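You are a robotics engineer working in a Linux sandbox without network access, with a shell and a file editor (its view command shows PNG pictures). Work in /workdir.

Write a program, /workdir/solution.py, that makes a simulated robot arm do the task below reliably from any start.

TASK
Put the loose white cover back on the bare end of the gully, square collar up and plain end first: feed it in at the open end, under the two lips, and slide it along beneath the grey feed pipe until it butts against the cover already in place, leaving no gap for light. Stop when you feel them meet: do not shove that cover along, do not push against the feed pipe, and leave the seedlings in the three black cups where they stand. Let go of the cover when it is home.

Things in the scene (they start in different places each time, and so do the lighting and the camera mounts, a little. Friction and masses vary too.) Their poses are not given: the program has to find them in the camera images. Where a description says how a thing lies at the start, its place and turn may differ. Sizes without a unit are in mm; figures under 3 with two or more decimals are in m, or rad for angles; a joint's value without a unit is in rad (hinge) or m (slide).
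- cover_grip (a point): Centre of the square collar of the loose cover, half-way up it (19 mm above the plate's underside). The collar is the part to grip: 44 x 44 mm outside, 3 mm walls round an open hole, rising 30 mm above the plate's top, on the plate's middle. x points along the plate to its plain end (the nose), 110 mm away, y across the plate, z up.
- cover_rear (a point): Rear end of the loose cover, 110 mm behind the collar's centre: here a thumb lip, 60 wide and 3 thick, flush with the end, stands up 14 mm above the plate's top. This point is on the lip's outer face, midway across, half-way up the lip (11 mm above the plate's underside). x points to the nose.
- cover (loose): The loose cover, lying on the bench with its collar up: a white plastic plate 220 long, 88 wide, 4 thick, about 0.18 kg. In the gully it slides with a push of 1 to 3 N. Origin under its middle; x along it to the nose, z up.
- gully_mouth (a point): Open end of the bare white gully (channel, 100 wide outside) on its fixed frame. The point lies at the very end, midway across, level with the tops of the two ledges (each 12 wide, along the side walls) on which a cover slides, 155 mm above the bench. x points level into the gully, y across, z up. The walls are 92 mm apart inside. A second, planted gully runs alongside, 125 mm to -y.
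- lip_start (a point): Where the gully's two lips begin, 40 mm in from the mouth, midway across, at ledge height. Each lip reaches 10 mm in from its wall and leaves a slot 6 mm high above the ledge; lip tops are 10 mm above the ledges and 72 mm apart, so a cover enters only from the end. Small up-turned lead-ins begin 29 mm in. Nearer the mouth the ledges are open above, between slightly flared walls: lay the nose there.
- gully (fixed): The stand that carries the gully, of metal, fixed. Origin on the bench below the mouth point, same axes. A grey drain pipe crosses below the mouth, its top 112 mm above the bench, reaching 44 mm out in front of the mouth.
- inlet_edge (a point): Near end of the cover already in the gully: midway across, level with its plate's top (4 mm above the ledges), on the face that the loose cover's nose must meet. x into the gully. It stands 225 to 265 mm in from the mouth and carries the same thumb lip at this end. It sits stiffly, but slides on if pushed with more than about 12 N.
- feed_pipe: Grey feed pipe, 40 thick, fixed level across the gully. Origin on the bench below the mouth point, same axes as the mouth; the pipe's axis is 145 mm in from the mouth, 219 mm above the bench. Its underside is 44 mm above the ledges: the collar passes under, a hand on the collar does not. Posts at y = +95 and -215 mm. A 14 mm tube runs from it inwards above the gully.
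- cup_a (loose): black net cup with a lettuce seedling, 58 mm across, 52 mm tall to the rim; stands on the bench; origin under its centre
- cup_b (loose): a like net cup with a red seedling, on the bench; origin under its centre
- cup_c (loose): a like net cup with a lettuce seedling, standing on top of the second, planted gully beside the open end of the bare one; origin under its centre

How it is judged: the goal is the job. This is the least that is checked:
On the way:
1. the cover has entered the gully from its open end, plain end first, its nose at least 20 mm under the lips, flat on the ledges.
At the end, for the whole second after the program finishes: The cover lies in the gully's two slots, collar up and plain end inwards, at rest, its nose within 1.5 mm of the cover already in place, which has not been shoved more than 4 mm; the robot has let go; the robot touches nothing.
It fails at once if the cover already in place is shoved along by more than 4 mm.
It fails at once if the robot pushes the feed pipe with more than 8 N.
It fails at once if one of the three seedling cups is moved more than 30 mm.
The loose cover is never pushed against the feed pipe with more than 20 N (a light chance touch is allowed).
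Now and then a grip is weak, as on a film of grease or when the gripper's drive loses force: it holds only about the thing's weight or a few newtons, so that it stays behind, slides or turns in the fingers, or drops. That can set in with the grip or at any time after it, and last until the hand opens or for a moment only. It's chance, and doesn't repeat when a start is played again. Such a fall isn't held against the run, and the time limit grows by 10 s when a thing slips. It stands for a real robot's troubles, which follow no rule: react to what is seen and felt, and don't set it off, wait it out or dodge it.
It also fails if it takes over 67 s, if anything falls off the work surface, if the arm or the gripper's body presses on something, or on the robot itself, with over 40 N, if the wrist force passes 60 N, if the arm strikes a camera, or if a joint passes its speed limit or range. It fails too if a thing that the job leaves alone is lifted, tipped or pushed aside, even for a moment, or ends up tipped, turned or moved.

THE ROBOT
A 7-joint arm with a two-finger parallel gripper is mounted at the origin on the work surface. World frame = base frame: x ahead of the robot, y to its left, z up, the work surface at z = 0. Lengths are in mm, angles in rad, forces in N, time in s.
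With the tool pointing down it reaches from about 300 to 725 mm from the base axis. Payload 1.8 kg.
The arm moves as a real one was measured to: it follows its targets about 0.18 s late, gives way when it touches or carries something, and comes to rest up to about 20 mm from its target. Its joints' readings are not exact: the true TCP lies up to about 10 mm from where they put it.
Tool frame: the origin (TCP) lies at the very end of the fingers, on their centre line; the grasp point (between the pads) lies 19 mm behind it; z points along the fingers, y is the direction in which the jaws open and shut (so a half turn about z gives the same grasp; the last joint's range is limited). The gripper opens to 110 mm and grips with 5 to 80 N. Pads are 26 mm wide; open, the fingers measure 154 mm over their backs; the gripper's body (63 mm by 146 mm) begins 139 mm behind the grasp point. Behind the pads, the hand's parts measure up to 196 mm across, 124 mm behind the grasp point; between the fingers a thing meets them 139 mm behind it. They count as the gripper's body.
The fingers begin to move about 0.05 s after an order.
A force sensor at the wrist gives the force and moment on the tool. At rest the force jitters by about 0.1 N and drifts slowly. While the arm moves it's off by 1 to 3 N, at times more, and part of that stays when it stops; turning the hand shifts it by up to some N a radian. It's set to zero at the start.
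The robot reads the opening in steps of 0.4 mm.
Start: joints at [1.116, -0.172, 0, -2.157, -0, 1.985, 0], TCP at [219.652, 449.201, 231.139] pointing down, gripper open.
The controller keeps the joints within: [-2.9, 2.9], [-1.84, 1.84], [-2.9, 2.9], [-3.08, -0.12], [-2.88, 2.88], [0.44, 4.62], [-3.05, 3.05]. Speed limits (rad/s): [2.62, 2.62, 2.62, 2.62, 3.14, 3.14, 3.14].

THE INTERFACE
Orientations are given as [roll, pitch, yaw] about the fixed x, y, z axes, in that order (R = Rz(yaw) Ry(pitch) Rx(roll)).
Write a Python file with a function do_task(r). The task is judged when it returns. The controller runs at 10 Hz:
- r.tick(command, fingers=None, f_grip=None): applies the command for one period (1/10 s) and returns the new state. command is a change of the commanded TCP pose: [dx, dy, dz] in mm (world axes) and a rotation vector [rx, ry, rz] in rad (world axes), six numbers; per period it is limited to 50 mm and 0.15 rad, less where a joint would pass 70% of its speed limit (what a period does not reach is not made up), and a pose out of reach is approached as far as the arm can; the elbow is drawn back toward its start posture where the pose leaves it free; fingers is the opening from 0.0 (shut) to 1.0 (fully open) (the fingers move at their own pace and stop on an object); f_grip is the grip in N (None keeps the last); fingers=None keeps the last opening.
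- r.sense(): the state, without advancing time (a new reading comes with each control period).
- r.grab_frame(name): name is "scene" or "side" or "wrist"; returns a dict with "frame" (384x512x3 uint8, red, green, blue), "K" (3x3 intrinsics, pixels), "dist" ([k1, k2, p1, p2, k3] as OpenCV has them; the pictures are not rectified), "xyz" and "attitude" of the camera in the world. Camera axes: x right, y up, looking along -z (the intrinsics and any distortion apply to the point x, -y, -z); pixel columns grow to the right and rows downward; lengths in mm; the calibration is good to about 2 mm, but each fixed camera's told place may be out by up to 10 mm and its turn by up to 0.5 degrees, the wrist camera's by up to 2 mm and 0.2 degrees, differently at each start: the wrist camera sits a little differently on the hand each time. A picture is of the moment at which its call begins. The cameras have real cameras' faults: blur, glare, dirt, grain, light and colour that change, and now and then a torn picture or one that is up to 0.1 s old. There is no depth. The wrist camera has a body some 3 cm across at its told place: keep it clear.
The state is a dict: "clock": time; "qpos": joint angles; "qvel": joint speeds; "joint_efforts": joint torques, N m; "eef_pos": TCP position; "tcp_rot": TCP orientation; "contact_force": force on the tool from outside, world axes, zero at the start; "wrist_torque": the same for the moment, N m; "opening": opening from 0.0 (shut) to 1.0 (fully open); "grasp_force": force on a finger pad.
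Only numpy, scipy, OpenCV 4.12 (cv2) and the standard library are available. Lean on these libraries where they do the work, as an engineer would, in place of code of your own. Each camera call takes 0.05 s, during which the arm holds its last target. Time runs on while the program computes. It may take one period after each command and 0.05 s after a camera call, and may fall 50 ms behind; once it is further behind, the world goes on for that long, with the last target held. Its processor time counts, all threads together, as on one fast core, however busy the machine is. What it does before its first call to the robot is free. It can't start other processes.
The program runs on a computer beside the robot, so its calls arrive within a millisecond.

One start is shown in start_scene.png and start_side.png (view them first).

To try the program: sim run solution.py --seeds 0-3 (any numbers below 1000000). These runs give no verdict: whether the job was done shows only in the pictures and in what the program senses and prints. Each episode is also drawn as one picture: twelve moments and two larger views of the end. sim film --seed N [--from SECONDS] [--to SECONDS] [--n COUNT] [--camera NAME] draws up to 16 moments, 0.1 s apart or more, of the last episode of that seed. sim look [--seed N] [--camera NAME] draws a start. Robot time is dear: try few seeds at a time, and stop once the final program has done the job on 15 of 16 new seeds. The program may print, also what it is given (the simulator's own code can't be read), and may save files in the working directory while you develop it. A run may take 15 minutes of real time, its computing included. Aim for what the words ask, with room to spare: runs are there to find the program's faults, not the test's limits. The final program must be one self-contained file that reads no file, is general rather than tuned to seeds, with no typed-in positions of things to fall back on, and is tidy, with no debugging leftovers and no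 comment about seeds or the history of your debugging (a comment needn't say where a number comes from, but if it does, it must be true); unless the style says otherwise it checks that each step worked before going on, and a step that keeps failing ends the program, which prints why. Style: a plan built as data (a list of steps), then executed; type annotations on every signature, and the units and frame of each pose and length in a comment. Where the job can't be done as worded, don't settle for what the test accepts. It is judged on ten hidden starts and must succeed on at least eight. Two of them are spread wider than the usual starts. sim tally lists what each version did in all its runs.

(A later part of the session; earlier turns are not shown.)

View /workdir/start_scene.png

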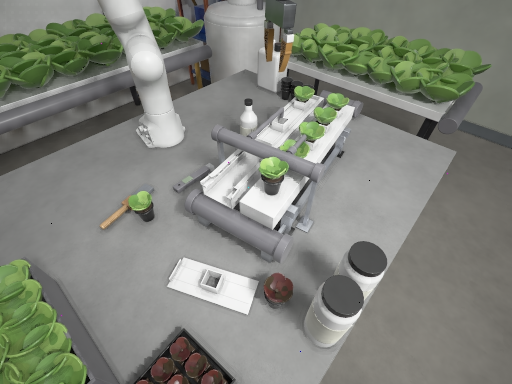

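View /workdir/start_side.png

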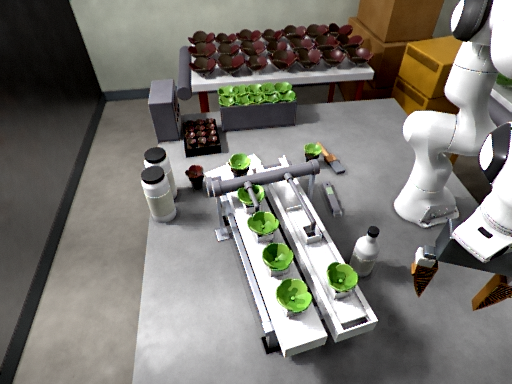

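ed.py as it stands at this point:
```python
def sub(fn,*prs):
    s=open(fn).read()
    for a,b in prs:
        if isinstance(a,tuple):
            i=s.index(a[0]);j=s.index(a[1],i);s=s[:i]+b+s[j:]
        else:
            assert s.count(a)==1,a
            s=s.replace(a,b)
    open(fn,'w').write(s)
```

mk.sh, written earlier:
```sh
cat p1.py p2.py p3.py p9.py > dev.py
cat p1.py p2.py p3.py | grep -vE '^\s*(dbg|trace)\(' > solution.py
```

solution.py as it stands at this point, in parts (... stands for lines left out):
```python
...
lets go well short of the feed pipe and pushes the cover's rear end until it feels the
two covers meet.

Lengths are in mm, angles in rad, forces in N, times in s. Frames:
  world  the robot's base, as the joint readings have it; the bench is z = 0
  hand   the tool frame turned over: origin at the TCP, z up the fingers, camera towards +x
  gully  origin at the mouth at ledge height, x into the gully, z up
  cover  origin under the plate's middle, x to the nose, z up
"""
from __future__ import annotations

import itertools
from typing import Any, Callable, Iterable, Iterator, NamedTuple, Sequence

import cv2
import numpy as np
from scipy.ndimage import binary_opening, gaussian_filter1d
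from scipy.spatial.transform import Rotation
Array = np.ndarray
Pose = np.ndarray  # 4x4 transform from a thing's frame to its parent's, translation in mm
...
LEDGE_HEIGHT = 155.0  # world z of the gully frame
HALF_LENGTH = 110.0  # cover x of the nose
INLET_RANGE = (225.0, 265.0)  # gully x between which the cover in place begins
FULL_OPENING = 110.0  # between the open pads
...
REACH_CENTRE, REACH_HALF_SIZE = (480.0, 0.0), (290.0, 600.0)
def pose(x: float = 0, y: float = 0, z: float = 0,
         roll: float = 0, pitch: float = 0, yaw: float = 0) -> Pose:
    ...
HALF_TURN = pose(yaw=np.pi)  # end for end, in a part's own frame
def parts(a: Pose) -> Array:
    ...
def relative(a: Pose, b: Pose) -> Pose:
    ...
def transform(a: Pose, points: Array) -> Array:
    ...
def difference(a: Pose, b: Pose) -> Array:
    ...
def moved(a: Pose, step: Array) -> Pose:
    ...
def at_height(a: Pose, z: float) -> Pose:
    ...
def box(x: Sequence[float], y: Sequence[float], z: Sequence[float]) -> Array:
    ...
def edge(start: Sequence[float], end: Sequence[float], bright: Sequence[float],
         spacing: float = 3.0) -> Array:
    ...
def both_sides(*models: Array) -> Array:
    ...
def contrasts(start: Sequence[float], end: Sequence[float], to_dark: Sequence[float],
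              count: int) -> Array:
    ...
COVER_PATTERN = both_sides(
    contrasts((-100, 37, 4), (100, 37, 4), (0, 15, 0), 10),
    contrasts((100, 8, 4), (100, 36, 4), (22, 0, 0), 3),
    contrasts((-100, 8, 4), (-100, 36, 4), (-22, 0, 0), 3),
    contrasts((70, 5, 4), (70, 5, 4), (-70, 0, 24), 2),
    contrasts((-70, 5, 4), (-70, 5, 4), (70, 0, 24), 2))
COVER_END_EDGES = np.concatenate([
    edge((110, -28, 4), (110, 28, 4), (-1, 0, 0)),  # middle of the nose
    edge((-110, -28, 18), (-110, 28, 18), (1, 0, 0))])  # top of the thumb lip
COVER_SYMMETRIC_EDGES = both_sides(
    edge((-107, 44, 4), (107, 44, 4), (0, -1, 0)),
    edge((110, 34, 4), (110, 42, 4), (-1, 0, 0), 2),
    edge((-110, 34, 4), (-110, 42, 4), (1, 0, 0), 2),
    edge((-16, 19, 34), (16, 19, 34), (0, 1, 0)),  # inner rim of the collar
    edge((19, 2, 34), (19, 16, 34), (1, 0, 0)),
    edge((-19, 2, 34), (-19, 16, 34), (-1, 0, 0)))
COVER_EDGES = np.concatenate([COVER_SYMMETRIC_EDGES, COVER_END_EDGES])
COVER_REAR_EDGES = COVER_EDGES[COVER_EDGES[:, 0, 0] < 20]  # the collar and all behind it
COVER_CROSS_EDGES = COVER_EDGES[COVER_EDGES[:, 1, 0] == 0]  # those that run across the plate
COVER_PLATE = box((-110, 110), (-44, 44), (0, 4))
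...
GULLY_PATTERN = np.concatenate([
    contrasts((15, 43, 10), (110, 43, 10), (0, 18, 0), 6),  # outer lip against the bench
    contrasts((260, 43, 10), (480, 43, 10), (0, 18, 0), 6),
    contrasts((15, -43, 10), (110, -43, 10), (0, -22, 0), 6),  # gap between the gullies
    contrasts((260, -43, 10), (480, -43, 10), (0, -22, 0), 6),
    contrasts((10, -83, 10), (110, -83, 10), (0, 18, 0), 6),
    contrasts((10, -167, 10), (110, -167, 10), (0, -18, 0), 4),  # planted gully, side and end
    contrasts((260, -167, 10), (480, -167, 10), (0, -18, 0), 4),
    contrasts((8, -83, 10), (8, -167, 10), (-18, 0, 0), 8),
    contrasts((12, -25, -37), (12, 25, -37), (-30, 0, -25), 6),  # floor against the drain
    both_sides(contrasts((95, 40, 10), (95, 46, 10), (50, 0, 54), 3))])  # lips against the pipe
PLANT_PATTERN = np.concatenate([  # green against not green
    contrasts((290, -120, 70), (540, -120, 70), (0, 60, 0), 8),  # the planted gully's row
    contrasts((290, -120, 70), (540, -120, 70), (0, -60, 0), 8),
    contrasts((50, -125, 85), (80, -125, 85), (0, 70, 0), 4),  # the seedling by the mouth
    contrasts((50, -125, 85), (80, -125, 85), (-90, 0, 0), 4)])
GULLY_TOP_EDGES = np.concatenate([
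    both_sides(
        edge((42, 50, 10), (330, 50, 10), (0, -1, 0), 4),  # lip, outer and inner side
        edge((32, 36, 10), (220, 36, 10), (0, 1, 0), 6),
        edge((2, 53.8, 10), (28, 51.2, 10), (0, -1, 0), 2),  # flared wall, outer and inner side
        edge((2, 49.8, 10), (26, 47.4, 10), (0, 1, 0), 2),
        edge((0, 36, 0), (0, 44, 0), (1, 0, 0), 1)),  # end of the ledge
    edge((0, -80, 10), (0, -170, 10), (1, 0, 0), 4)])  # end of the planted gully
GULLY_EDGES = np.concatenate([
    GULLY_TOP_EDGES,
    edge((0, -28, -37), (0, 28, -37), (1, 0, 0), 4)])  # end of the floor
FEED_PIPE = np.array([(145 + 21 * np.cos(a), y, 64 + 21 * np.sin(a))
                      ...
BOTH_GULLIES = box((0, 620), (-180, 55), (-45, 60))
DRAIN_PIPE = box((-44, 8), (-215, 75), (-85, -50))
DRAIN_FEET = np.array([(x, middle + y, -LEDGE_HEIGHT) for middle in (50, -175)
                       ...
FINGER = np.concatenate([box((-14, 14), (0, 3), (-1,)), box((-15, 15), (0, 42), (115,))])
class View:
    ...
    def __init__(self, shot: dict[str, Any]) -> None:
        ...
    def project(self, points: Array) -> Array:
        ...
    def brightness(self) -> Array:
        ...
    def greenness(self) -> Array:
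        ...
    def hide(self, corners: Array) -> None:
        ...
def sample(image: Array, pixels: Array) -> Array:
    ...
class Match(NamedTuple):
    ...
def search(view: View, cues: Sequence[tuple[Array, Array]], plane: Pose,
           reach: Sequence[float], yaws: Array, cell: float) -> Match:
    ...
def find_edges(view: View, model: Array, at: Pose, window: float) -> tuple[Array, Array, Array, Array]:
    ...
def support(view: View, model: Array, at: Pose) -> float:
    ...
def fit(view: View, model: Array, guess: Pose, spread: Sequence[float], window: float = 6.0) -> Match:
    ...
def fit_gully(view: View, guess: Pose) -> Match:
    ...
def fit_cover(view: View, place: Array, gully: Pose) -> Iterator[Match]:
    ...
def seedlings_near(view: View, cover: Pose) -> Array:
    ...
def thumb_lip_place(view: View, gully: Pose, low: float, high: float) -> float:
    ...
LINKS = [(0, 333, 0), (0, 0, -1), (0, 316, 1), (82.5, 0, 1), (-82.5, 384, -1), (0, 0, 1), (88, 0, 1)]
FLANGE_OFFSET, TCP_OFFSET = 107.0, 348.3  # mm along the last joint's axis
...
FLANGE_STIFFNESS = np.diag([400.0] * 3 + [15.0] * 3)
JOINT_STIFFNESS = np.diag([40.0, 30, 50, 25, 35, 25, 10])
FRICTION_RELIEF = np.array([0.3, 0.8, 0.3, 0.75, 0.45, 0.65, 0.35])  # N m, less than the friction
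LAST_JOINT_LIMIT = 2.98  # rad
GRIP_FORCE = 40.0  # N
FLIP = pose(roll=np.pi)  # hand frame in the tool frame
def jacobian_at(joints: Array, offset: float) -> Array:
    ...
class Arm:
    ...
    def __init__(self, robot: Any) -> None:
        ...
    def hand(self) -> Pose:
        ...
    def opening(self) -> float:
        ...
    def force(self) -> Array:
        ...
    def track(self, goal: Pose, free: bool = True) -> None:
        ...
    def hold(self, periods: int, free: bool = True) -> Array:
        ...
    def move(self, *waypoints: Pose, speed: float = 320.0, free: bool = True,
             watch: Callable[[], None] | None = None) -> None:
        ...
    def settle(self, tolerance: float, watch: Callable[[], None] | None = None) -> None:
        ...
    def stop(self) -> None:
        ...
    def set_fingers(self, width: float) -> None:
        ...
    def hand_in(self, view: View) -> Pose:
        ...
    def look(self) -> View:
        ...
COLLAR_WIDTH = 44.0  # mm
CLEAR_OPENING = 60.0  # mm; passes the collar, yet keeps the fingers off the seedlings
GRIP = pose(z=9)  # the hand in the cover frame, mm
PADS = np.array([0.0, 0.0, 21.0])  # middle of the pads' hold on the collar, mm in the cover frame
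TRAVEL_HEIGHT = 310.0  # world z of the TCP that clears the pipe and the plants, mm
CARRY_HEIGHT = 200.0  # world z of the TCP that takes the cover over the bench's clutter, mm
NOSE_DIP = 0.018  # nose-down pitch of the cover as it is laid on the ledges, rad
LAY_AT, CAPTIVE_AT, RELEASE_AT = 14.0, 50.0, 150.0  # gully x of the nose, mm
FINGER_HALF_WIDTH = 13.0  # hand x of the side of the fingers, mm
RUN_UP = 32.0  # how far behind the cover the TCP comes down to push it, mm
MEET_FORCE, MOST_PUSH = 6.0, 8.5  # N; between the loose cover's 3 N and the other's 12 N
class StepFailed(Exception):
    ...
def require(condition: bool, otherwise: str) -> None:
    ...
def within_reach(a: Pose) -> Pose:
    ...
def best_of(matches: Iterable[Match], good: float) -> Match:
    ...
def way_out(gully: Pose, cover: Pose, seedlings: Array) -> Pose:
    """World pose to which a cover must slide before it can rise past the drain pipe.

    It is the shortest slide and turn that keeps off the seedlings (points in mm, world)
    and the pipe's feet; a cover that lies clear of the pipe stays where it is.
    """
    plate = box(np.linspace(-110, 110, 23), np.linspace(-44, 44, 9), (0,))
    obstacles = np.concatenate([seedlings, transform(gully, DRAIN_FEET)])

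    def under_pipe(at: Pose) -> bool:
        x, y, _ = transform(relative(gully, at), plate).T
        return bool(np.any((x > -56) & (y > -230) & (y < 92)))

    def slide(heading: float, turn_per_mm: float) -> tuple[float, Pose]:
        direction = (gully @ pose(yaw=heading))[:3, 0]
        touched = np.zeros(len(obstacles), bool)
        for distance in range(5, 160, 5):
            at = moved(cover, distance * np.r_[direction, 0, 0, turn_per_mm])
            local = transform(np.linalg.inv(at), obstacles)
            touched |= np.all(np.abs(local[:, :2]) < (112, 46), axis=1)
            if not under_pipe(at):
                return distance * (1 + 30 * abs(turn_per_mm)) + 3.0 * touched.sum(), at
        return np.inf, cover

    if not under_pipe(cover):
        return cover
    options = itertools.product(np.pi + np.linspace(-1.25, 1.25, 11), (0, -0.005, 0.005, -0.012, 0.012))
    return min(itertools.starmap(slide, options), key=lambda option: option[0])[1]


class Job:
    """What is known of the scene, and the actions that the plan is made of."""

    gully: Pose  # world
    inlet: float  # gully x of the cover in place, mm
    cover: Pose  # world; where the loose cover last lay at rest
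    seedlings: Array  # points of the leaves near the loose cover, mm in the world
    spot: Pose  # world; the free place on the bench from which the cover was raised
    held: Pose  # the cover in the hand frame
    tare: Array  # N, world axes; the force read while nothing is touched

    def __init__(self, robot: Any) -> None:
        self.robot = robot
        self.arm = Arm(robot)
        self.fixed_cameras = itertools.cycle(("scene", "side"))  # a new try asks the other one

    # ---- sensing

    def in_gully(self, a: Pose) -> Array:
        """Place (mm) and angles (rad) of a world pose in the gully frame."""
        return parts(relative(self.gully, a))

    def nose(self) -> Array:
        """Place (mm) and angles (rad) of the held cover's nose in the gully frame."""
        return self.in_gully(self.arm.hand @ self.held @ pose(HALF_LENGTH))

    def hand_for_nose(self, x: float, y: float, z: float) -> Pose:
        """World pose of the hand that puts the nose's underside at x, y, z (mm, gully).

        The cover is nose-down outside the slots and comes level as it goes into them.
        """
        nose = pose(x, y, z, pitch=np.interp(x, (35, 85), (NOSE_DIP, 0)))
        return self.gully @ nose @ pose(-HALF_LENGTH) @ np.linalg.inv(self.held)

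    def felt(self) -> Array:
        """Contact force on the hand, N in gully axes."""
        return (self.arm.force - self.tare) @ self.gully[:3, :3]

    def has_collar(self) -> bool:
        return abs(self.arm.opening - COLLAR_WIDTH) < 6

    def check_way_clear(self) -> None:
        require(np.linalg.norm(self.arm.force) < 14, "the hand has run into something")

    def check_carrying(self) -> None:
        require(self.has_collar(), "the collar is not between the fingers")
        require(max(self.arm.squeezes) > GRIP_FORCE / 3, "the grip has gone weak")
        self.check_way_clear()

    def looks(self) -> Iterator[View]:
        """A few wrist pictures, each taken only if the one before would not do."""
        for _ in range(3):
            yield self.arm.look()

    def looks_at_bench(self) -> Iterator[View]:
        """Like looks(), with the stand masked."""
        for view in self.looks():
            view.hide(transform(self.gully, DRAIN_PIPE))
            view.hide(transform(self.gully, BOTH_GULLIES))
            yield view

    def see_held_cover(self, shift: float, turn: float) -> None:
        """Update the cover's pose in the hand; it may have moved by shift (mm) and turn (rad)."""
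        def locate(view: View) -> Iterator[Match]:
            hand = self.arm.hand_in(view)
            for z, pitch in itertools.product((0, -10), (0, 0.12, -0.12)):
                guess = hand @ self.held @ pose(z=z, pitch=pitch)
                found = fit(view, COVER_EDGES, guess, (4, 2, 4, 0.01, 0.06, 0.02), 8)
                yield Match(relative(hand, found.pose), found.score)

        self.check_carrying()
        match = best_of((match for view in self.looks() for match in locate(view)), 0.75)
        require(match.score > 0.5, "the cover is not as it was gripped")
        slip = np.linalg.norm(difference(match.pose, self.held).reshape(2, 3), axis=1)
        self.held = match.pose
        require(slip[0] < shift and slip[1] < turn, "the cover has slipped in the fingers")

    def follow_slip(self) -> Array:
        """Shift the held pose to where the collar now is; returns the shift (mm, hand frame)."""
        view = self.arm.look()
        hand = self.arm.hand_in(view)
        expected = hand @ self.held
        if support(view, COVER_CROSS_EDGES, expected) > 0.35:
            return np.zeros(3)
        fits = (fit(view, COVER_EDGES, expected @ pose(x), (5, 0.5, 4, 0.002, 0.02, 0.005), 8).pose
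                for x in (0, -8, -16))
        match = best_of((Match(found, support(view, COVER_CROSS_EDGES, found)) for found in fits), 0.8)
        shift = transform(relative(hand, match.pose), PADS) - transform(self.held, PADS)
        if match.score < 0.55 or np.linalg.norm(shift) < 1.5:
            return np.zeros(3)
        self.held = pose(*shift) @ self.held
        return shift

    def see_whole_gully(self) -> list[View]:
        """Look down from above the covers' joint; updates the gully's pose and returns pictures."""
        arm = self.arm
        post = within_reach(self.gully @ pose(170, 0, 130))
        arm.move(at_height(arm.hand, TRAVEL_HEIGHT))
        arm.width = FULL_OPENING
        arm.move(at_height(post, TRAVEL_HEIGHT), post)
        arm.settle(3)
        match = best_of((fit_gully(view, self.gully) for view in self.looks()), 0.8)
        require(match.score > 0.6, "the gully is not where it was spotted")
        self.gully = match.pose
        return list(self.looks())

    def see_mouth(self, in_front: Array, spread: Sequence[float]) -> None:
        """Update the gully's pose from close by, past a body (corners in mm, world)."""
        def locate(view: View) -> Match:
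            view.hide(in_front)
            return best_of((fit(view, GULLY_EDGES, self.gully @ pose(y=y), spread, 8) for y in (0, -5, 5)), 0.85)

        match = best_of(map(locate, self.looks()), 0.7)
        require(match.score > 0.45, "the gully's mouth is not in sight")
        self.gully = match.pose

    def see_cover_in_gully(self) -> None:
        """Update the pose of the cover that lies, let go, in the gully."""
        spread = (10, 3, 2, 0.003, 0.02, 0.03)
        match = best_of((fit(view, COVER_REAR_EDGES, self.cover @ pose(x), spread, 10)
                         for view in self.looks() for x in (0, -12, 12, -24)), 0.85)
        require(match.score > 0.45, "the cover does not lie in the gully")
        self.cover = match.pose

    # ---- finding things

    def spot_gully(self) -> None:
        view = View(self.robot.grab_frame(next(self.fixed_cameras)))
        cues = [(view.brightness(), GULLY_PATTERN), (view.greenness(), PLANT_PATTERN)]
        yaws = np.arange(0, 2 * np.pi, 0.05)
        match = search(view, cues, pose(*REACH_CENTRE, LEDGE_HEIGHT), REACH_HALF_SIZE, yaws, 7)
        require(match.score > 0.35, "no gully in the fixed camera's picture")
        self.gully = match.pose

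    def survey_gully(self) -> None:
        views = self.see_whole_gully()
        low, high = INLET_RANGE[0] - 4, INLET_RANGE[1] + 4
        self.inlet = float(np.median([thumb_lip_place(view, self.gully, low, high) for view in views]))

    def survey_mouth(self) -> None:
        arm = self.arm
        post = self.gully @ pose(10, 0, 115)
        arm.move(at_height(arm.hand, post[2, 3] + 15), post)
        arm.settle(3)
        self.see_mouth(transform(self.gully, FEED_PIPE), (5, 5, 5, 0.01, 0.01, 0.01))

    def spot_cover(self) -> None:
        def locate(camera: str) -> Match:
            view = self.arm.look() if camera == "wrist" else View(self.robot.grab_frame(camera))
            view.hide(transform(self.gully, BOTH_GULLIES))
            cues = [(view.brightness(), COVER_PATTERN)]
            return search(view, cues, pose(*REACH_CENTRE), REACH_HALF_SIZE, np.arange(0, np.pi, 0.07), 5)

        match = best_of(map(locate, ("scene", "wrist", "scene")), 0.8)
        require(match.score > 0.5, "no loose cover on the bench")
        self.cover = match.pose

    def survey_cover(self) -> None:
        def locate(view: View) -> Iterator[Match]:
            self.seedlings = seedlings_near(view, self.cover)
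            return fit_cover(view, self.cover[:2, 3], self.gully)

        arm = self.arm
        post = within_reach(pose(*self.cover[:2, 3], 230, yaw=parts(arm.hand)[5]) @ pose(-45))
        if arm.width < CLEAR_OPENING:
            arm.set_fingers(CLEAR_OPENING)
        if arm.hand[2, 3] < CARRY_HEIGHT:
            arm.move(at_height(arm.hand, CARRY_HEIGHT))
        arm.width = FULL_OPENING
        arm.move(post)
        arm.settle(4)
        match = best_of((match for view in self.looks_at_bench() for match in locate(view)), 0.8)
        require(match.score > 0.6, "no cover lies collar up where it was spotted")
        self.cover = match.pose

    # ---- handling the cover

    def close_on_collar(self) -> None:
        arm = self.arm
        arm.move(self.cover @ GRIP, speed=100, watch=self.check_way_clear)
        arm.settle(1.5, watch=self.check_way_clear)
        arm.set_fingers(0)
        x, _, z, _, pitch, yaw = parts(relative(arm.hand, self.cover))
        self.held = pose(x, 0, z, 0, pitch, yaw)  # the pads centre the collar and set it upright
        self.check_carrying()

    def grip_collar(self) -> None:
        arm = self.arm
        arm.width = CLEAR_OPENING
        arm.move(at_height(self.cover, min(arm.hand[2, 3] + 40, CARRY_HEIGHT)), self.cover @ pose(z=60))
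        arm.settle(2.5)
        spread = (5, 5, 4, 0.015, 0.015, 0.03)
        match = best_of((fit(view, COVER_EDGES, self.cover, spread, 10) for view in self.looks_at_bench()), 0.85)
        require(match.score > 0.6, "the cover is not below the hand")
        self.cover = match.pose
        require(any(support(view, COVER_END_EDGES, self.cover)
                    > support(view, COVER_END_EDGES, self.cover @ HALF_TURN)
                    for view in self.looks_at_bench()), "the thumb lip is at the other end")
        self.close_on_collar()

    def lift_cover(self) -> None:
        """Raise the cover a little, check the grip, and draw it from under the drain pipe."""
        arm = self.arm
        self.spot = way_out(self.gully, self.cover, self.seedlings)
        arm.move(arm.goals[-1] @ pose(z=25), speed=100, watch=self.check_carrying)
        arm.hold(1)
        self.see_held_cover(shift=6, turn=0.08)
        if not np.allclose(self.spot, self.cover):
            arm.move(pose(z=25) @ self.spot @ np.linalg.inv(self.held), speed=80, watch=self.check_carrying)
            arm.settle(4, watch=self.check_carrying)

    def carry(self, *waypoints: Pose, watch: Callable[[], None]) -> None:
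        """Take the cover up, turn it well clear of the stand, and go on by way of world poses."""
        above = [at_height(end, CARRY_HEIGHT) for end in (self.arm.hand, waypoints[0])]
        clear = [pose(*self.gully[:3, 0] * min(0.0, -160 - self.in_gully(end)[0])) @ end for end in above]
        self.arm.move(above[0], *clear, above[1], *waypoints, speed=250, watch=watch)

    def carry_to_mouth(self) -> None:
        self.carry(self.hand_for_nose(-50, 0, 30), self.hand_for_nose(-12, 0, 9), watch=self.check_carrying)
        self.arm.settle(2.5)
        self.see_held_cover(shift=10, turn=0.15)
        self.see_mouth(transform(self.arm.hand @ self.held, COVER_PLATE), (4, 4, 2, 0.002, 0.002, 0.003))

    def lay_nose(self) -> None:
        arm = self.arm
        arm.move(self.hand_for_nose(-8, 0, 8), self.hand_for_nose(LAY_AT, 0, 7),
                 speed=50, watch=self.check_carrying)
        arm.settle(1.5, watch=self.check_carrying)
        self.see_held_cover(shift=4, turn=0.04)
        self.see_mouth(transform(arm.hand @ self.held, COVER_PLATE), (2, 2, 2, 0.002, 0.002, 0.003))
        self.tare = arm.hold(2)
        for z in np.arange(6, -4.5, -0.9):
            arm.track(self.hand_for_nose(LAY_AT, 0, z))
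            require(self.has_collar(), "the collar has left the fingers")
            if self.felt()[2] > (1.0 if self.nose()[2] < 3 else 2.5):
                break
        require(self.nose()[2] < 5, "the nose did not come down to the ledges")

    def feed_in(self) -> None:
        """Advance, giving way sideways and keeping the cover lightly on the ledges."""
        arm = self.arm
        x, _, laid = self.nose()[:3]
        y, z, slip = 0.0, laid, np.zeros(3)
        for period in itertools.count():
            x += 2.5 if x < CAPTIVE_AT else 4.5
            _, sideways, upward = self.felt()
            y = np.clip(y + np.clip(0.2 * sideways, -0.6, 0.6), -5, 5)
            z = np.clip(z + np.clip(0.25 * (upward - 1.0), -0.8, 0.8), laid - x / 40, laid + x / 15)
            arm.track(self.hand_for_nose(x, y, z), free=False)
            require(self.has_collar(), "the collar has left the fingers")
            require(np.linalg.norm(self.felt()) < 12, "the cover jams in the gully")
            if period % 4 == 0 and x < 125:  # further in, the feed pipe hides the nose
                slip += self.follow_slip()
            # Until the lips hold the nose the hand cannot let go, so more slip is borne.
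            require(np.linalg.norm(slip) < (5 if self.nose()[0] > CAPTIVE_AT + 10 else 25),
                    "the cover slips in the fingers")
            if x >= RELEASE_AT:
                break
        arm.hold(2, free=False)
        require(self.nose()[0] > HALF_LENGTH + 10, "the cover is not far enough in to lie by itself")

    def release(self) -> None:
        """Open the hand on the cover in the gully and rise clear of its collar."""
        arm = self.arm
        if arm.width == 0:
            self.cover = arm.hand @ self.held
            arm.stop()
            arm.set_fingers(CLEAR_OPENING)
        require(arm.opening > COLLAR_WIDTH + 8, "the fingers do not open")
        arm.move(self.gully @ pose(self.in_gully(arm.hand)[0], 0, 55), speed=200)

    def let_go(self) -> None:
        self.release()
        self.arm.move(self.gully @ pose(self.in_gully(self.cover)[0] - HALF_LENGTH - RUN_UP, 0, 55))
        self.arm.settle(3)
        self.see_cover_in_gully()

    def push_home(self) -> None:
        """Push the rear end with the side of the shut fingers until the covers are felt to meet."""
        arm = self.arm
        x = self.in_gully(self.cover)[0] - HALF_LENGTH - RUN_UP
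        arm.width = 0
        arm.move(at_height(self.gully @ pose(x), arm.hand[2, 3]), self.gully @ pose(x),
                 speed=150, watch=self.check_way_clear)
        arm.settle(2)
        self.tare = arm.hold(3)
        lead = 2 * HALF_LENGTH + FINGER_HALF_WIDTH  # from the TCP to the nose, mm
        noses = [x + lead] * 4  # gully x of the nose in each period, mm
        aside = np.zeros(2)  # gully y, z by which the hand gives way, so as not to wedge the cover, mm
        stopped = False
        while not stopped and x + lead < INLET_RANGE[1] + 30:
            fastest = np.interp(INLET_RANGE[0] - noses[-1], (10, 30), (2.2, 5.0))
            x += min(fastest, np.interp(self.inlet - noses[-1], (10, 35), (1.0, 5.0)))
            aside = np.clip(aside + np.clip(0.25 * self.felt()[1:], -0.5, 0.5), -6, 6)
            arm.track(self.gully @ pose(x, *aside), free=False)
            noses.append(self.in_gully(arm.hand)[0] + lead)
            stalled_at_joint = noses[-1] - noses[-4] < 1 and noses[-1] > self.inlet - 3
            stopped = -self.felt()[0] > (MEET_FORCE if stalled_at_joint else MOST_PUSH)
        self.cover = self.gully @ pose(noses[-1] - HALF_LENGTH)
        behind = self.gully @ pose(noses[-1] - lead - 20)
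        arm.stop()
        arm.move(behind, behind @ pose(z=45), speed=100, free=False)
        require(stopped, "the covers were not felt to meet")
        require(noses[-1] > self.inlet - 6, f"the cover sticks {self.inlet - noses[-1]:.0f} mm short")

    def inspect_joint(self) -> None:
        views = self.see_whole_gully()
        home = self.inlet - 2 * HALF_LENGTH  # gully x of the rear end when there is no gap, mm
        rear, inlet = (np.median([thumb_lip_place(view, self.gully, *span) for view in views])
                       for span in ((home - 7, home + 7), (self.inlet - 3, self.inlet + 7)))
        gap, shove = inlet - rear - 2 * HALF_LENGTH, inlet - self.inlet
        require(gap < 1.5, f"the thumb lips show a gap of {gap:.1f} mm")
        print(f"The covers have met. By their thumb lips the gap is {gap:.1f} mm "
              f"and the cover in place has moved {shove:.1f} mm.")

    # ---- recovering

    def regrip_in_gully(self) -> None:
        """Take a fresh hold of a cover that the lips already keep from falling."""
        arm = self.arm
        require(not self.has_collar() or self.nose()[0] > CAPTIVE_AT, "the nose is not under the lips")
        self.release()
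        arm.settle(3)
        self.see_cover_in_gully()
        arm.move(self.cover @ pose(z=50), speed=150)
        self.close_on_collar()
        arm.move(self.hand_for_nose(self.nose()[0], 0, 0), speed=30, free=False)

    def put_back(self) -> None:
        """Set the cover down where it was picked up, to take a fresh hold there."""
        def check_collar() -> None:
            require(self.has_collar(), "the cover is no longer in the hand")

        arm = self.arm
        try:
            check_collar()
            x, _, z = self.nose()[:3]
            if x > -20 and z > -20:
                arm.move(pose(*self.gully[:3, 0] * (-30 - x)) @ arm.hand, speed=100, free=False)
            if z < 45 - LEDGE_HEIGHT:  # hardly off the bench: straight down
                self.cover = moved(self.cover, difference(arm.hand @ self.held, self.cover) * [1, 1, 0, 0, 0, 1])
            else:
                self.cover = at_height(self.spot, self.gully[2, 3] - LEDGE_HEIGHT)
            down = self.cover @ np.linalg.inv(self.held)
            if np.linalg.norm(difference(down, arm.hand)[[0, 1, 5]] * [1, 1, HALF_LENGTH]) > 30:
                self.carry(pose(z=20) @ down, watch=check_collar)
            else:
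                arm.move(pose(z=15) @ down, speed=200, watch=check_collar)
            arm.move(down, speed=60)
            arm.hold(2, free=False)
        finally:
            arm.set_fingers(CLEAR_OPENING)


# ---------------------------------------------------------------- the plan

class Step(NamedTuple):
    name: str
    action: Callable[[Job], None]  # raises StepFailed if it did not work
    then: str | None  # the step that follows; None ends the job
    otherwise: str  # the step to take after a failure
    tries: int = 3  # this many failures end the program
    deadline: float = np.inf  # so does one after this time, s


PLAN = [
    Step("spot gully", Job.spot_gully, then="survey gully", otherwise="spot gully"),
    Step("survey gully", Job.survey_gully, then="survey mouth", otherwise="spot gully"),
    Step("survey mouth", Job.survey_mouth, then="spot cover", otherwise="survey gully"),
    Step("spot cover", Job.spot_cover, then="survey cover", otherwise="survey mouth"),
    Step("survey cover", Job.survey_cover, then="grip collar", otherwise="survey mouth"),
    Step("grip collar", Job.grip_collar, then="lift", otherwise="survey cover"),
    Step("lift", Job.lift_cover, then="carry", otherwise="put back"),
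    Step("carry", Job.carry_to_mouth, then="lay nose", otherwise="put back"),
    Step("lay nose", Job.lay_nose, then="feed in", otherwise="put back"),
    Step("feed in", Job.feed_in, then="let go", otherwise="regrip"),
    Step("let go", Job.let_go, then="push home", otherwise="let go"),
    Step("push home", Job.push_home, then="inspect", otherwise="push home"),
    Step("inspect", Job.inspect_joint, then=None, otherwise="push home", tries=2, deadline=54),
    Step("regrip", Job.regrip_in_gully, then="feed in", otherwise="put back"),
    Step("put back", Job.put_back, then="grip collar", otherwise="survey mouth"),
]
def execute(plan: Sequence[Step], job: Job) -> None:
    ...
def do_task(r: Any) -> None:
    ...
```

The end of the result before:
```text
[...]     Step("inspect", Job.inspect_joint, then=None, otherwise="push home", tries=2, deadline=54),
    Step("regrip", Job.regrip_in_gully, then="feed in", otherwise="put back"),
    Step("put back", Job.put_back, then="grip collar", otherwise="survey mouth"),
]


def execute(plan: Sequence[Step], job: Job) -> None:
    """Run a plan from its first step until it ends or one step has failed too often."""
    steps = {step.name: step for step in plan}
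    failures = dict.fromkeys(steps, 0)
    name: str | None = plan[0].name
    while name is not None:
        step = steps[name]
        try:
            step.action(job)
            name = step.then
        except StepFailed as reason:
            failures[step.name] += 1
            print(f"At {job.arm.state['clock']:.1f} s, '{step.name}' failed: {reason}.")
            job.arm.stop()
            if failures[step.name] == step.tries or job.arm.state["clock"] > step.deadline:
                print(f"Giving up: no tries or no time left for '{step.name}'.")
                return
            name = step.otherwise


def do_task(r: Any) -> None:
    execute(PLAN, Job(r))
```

```bash
cd /workdir; python3 - <<'E'
from ed import sub
if 'Rough world pose of the gully' not in open('p3.py').read():
  doc=lambda n,t:(f"    def {n}(self) -> None:\n",f"    def {n}(self) -> None:\n        \"\"\"{t}\"\"\"\n")
  sub('p3.py',
("            return best_of((fit(view, GULLY_EDGES, self.gully @ pose(y=y), spread, 8) for y in (0, -5, 5)), 0.85)","            guesses = (self.gully @ pose(y=y) for y in (0, -5, 5))\n            return best_of((fit(view, GULLY_EDGES, guess, spread, 8) for guess in guesses), 0.85)"),
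("        match = best_of((fit(view, COVER_EDGES, self.cover, spread, 10) for view in self.looks_at_bench()), 0.85)","        fits = (fit(view, COVER_EDGES, self.cover, spread, 10) for view in self.looks_at_bench())\n        match = best_of(fits, 0.85)"),
("                self.cover = moved(self.cover, difference(arm.hand @ self.held, self.cover) * [1, 1, 0, 0, 0, 1])","                slid = difference(arm.hand @ self.held, self.cover) * [1, 1, 0, 0, 0, 1]\n                self.cover = moved(self.cover, slid)"),
("            if x > -20 and z > -20:\n","            if x > -20 and z > -20:  # the nose is in the mouth: draw it out first\n"),
doc("spot_gully","Rough world pose of the gully, from a fixed camera."),
doc("survey_gully","Exact world pose of the gully, and the gully x (mm) of the cover in place."),
doc("survey_mouth","Refine the gully's world pose from above its mouth, leaving the bench in view."),
doc("spot_cover","Rough world pose of the loose cover, either way round."),
doc("survey_cover","Exact world pose of the loose cover, and the seedlings near it, from above."),
doc("close_on_collar","Come down round the collar and shut the fingers on it."),
doc("grip_collar","Turn the camera's side to the nose, look again from 60 mm up (cover z), and grip."),
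doc("carry_to_mouth","Bring the nose 12 mm short of the mouth (gully x) and see both in one camera."),
doc("lay_nose","Pass the nose between the flared walls and lower it (gully z, mm) to the ledges."),
doc("let_go","Release the cover, move behind it, and see that it lies in the gully."),
doc("inspect_joint","Measure the gap (mm along gully x) from the places of the two thumb lips."))
  sub('p1.py',('  cover  origin under the plate\'s middle, x to the nose, z up\n','  cover  origin under the plate\'s middle, x to the nose, z up\n`frame @ pose(x, y, z)` is the point x, y, z mm of that frame.\n'))
E
sh mk.sh; md5sum solution.py; sim run solution.py --seeds 1000-1007
```

```text
2c8cf414f667f9c949257f6e0088004b  solution.py
seed 1000: ran (42.01 s, 0.26 s of it while the program computed)
  peaks (forces smoothed over 0.04 s; joint_speed as a share of its limit): {'wrist_N': 6.12, 'joint_speed': 0.44}
  printed:
    The covers have met. By their thumb lips the gap is 0.5 mm and the cover in place has moved 1.0 mm.
seed 1001: ran (41.43 s, 0.38 s of it while the program computed)
  peaks (forces smoothed over 0.04 s; joint_speed as a share of its limit): {'wrist_N': 6.76, 'joint_speed': 0.44}
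  printed:
    The covers have met. By their thumb lips the gap is 0.8 mm and the cover in place has moved 0.0 mm.
seed 1002: ran (39.7 s, 0.45 s of it while the program computed)
  peaks (forces smoothed over 0.04 s; joint_speed as a share of its limit): {'wrist_N': 6.08, 'joint_speed': 0.44}
  printed:
    The covers have met. By their thumb lips the gap is 0.8 mm and the cover in place has moved 0.2 mm.
seed 1003: ran (38.32 s, 0.47 s of it while the program computed)
  peaks (forces smoothed over 0.04 s; joint_speed as a share of its limit): {'wrist_N': 6.77, 'joint_speed': 0.33}
  printed:
    The covers have met. By their thumb lips the gap is 0.0 mm and the cover in place has moved 0.2 mm.
seed 1004: ran (40.27 s, 0.47 s of it while the program computed)
  peaks (forces smoothed over 0.04 s; joint_speed as a share of its limit): {'wrist_N': 6.37, 'joint_speed': 0.44}
  printed:
    The covers have met. By their thumb lips the gap is -0.5 mm and the cover in place has moved -1.0 mm.
seed 1005: ran (35.95 s, 0.4 s of it while the program computed)
  peaks (forces smoothed over 0.04 s; joint_speed as a share of its limit): {'wrist_N': 6.66, 'joint_speed': 0.32}
  printed:
    The covers have met. By their thumb lips the gap is -0.2 mm and the cover in place has moved 0.8 mm.
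seed 1006: ran (35.65 s, 0.4 s of it while the program computed)
  peaks (forces smoothed over 0.04 s; joint_speed as a share of its limit): {'wrist_N': 6.36, 'joint_speed': 0.44}
  printed:
    The covers have met. By their thumb lips the gap is 0.5 mm and the cover in place has moved 0.5 mm.
seed 1007: ran (41.67 s, 0.27 s of it while the program computed)
  peaks (forces smoothed over 0.04 s; joint_speed as a share of its limit): {'wrist_N': 6.54, 'joint_speed': 0.44}
  printed:
    The covers have met. By their thumb lips the gap is 0.5 mm and the cover in place has moved 0.2 mm.
seed 1000 drawn, picture: /workdir/pics/film_34_1000.png
seed 1001 drawn, picture: /workdir/pics/film_34_1001.png
seed 1002 drawn, picture: /workdir/pics/film_34_1002.png
seed 1003 drawn, picture: /workdir/pics/film_34_1003.png
seed 1004 drawn, picture: /workdir/pics/film_34_1004.png
seed 1005 drawn, picture: /workdir/pics/film_34_1005.png
seed 1006 drawn, picture: /workdir/pics/film_34_1006.png
seed 1007 drawn, picture: /workdir/pics/film_34_1007.png
8 run
```

```bash
cd /workdir; sim run solution.py --seeds 1008-1015 | grep -v drawn; python3 - <<'E'
import cv2,glob,numpy as np,util
for k,rg in (('m.png',range(1000,1008)),('m2.png',range(1008,1016))):
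    o=[]
    for s in rg:
        im=cv2.imread(sorted(glob.glob(f'pics/film_*_{s}.png'))[-1])
        a,b=(cv2.resize(c,(350,350),interpolation=cv2.INTER_CUBIC) for c in(im[30:225,45:240],im[480:675,945:1140]))
        t=np.hstack([a,b,cv2.resize(im[675:,150:500],(272,350))]);cv2.putText(t,str(s),(5,25),0,.8,(0,255,255),2);o.append(t)
    cv2.imwrite(k,util.grid(o,2))
E
```

View /workdir/m.png

View /workdir/m2.png

```text
seed 1008: ran (44.73 s, 0.38 s of it while the program computed)
  peaks (forces smoothed over 0.04 s; joint_speed as a share of its limit): {'wrist_N': 6.46, 'joint_speed': 0.43}
  printed:
    The covers have met. By their thumb lips the gap is 0.2 mm and the cover in place has moved -0.5 mm.
seed 1009: ran (47.19 s, 0.34 s of it while the program computed)
  peaks (forces smoothed over 0.04 s; joint_speed as a share of its limit): {'wrist_N': 6.65, 'joint_speed': 0.43}
  printed:
    At 14.4 s, 'lift' failed: the grip has gone weak.
    The covers have met. By their thumb lips the gap is -0.2 mm and the cover in place has moved -0.8 mm.
seed 1010: ran (37.2 s, 0.35 s of it while the program computed)
  peaks (forces smoothed over 0.04 s; joint_speed as a share of its limit): {'wrist_N': 6.45, 'joint_speed': 0.35}
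  printed:
    The covers have met. By their thumb lips the gap is 0.5 mm and the cover in place has moved 0.2 mm.
seed 1011: ran (37.68 s, 0.58 s of it while the program computed)
  peaks (forces smoothed over 0.04 s; joint_speed as a share of its limit): {'wrist_N': 6.27, 'joint_speed': 0.28}
  printed:
    The covers have met. By their thumb lips the gap is 0.0 mm and the cover in place has moved 0.2 mm.
seed 1012: ran (37.07 s, 0.32 s of it while the program computed)
  peaks (forces smoothed over 0.04 s; joint_speed as a share of its limit): {'wrist_N': 6.71, 'joint_speed': 0.39}
  printed:
    The covers have met. By their thumb lips the gap is -0.5 mm and the cover in place has moved -0.2 mm.
seed 1013: ran (43.28 s, 0.53 s of it while the program computed)
  peaks (forces smoothed over 0.04 s; joint_speed as a share of its limit): {'wrist_N': 6.17, 'joint_speed': 0.44}
  printed:
    The covers have met. By their thumb lips the gap is 0.0 mm and the cover in place has moved 0.5 mm.
seed 1014: ran (42.38 s, 0.48 s of it while the program computed)
  peaks (forces smoothed over 0.04 s; joint_speed as a share of its limit): {'wrist_N': 6.77, 'joint_speed': 0.43}
  printed:
    The covers have met. By their thumb lips the gap is 0.8 mm and the cover in place has moved -0.8 mm.
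seed 1015: ran (40.09 s, 0.34 s of it while the program computed)
  peaks (forces smoothed over 0.04 s; joint_speed as a share of its limit): {'wrist_N': 6.67, 'joint_speed': 0.43}
  printed:
    The covers have met. By their thumb lips the gap is 0.8 mm and the cover in place has moved 0.5 mm.
8 run
```

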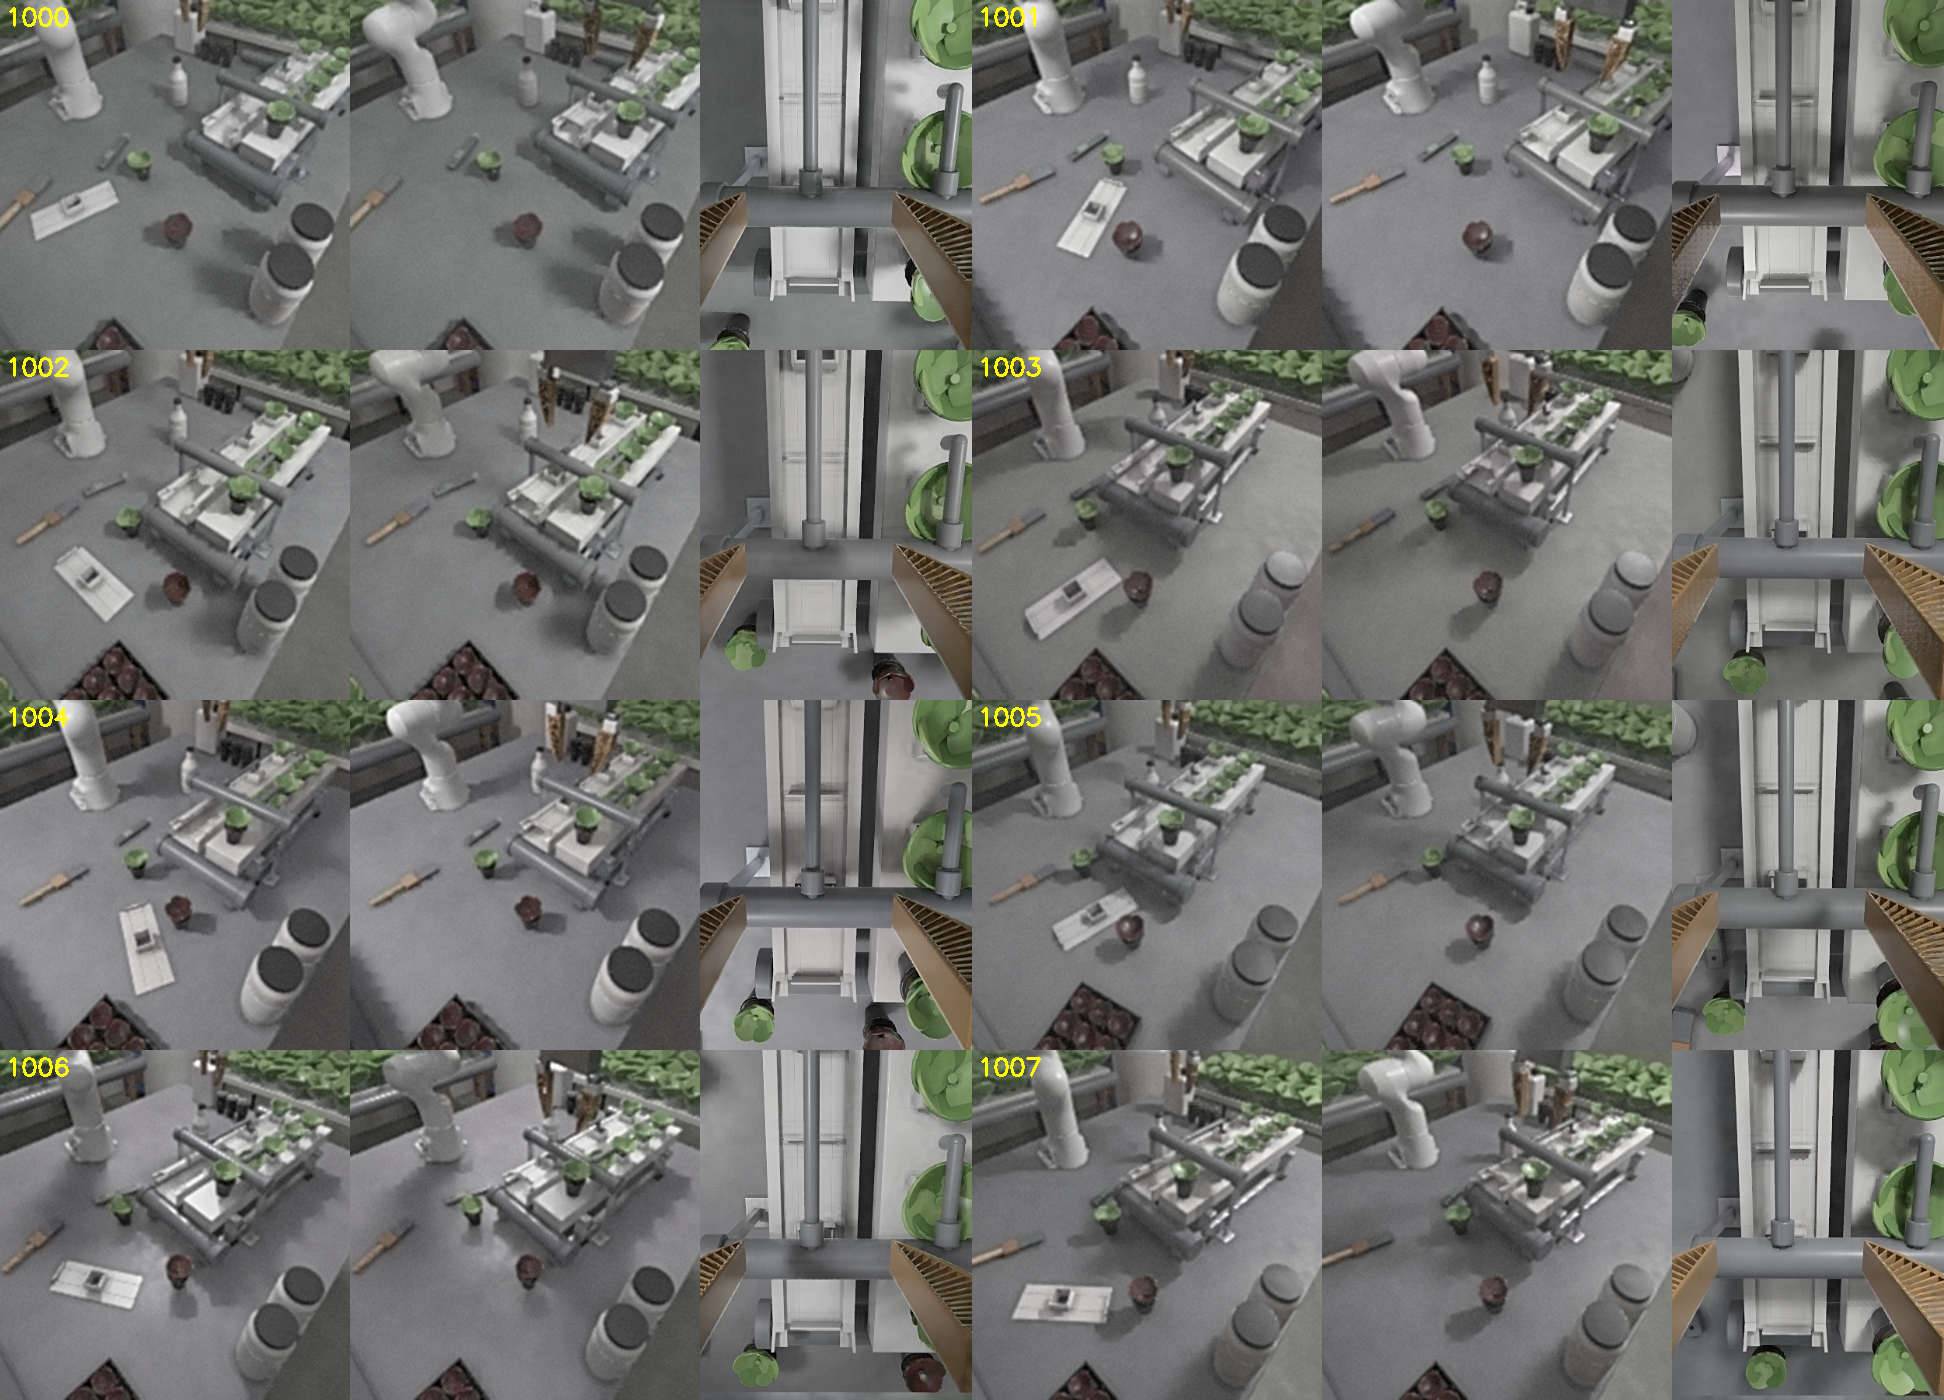

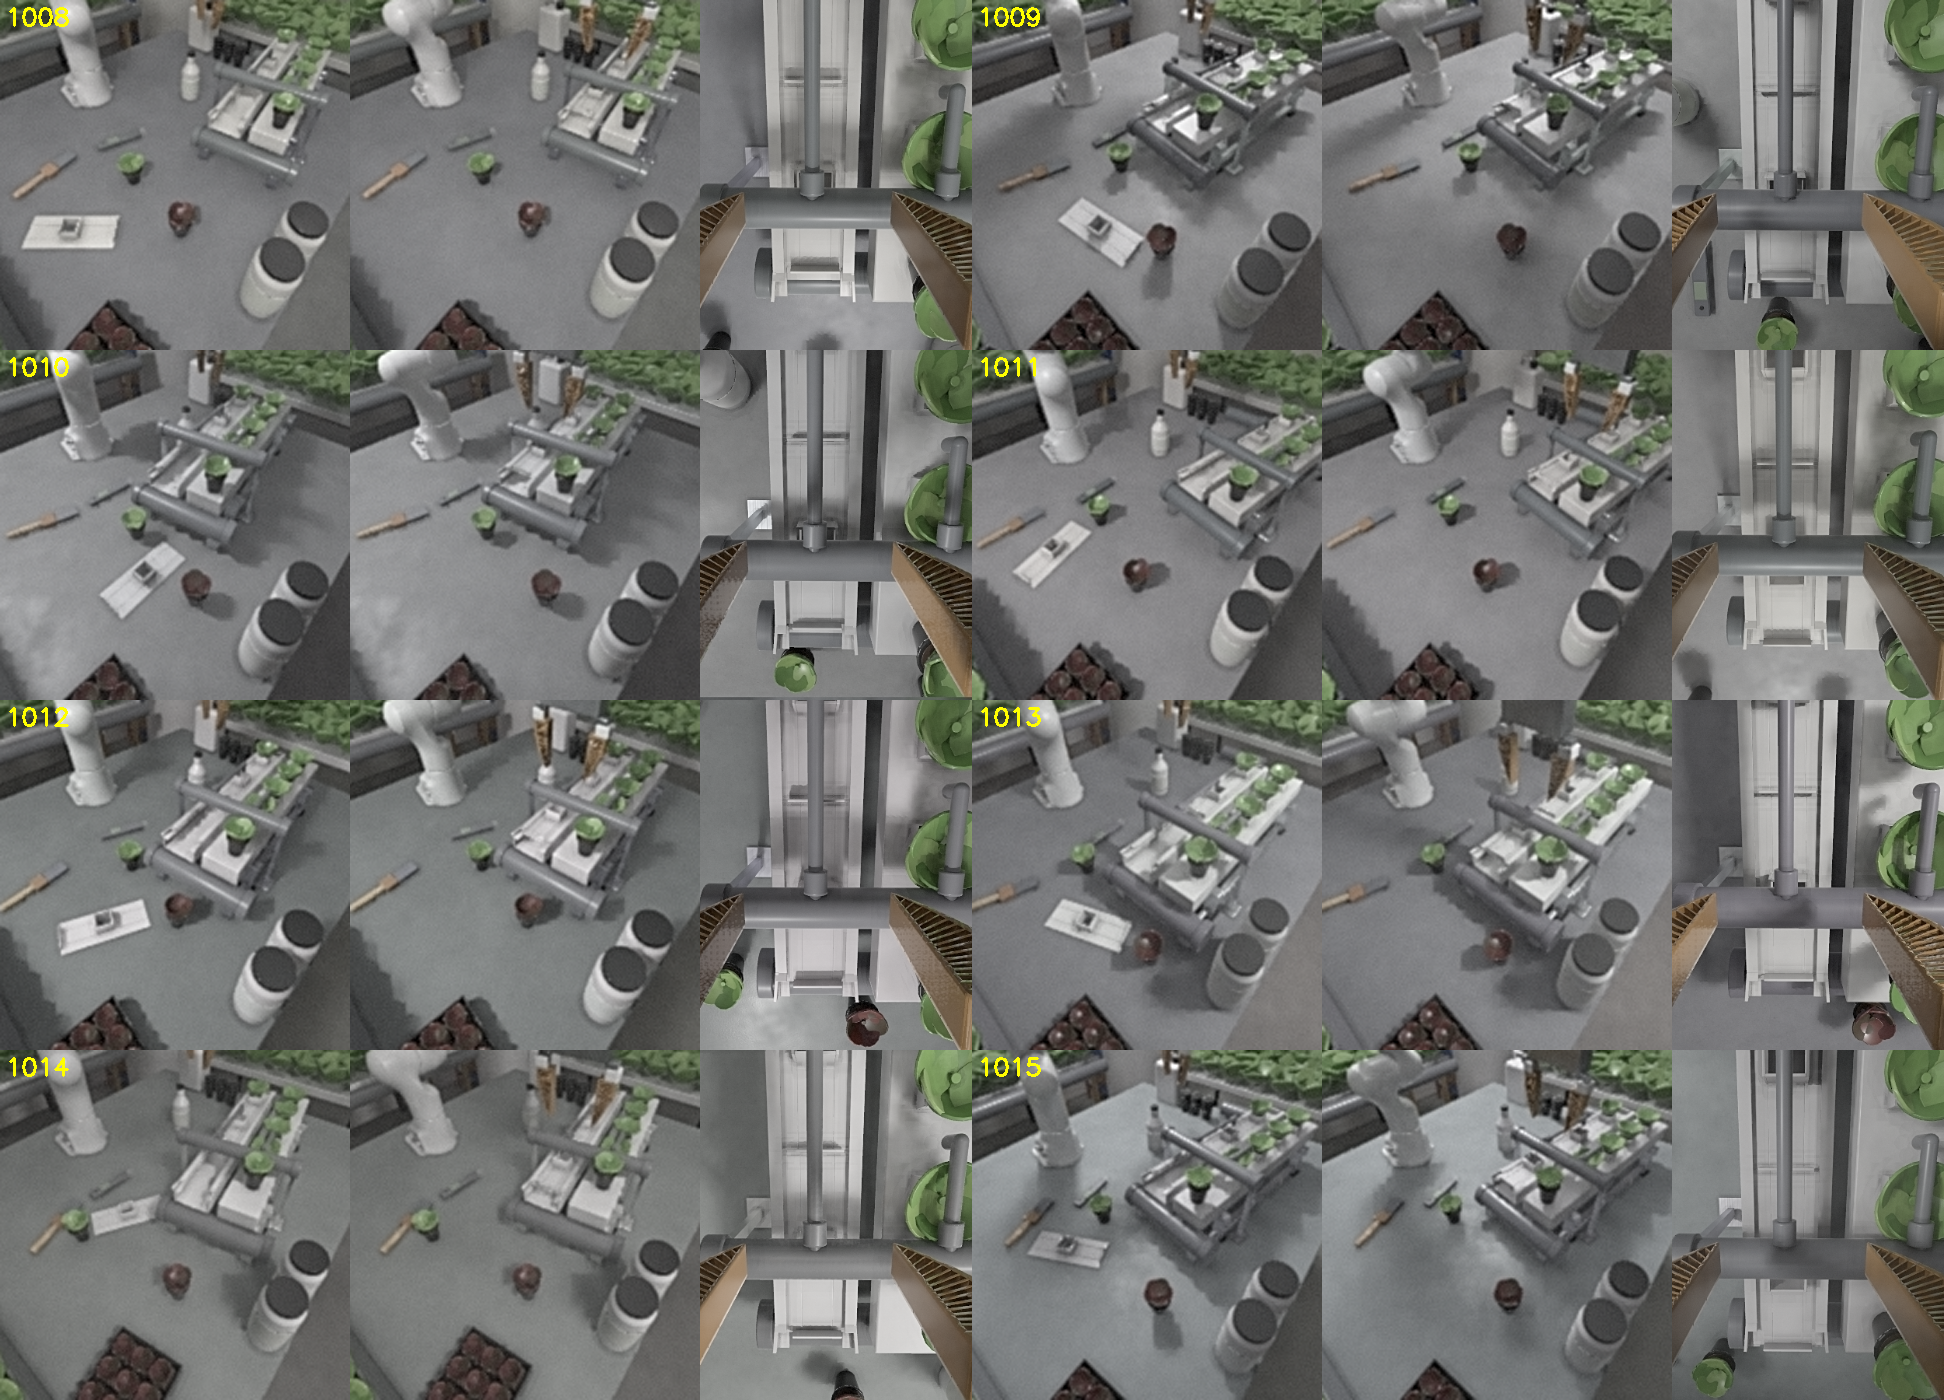

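```bash
cd /workdir; md5sum solution.py; grep -nE 'dbg|trace\(|pickle|open\(|\bseeds?\b' solution.py; python3 -c "
import ast
t=ast.parse(open('solution.py').read())
print('unannotated:',[f.name for f in ast.walk(t) if isinstance(f,ast.FunctionDef) and (f.returns is None or any(a.annotation is None and a.arg!='self' for a in f.args.args+f.args.kwonlyargs))])"; sim tally | cut -c1-200 | tail -40
```

```text
2c8cf414f667f9c949257f6e0088004b  solution.py
unannotated: []
versions 1-1: 1 runs
version 2, ex1.py: 1 runs, on seeds 1; peak wrist force 2 N, highest fall 0 mm, largest shift of a thing to be left alone 0 mm
version 3, ex2.py: 1 runs, on seeds 4; peak wrist force 2 N, highest fall 0 mm, largest shift of a thing to be left alone 0 mm
version 4, dev.py: 1 runs, on seeds 1; peak wrist force 7 N, highest fall 0 mm, largest shift of a thing to be left alone 0 mm
version 5, dev.py: 4 runs, on seeds 4,12,18,21; peak wrist force 7 N, highest fall 0 mm, largest shift of a thing to be left alone 0 mm
version 6, dev.py: 6 runs, on seeds 9,11,16,19-20,22; peak wrist force 20 N, highest fall 0 mm, largest shift of a thing to be left alone 2 mm
version 7, dev.py: 5 runs, on seeds 16,19,22,54,60; peak wrist force 11 N, highest fall 0 mm, largest shift of a thing to be left alone 0 mm
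version 8, dev.py: 2 runs, on seeds 19,22; peak wrist force 6 N, highest fall 0 mm, largest shift of a thing to be left alone 0 mm
version 9, inj_a.py: 1 runs, on seeds 10; peak wrist force 6 N, highest fall 81 mm, largest shift of a thing to be left alone 0 mm
version 10, inj_b.py: 1 runs, on seeds 14; peak wrist force 6 N, highest fall 0 mm, largest shift of a thing to be left alone 0 mm
version 11, inj_c.py: 1 runs, on seeds 23; peak wrist force 3 N, highest fall 51 mm, largest shift of a thing to be left alone 0 mm
version 12, inj_c.py: 2 runs, on seeds 23-24; peak wrist force 6 N, highest fall 56 mm, largest shift of a thing to be left alone 0 mm
version 13, solution.py as it stands: 16 runs, on seeds 1000-1015; peak wrist force 7 N, highest fall 0 mm, largest shift of a thing to be left alone 0 mm
```

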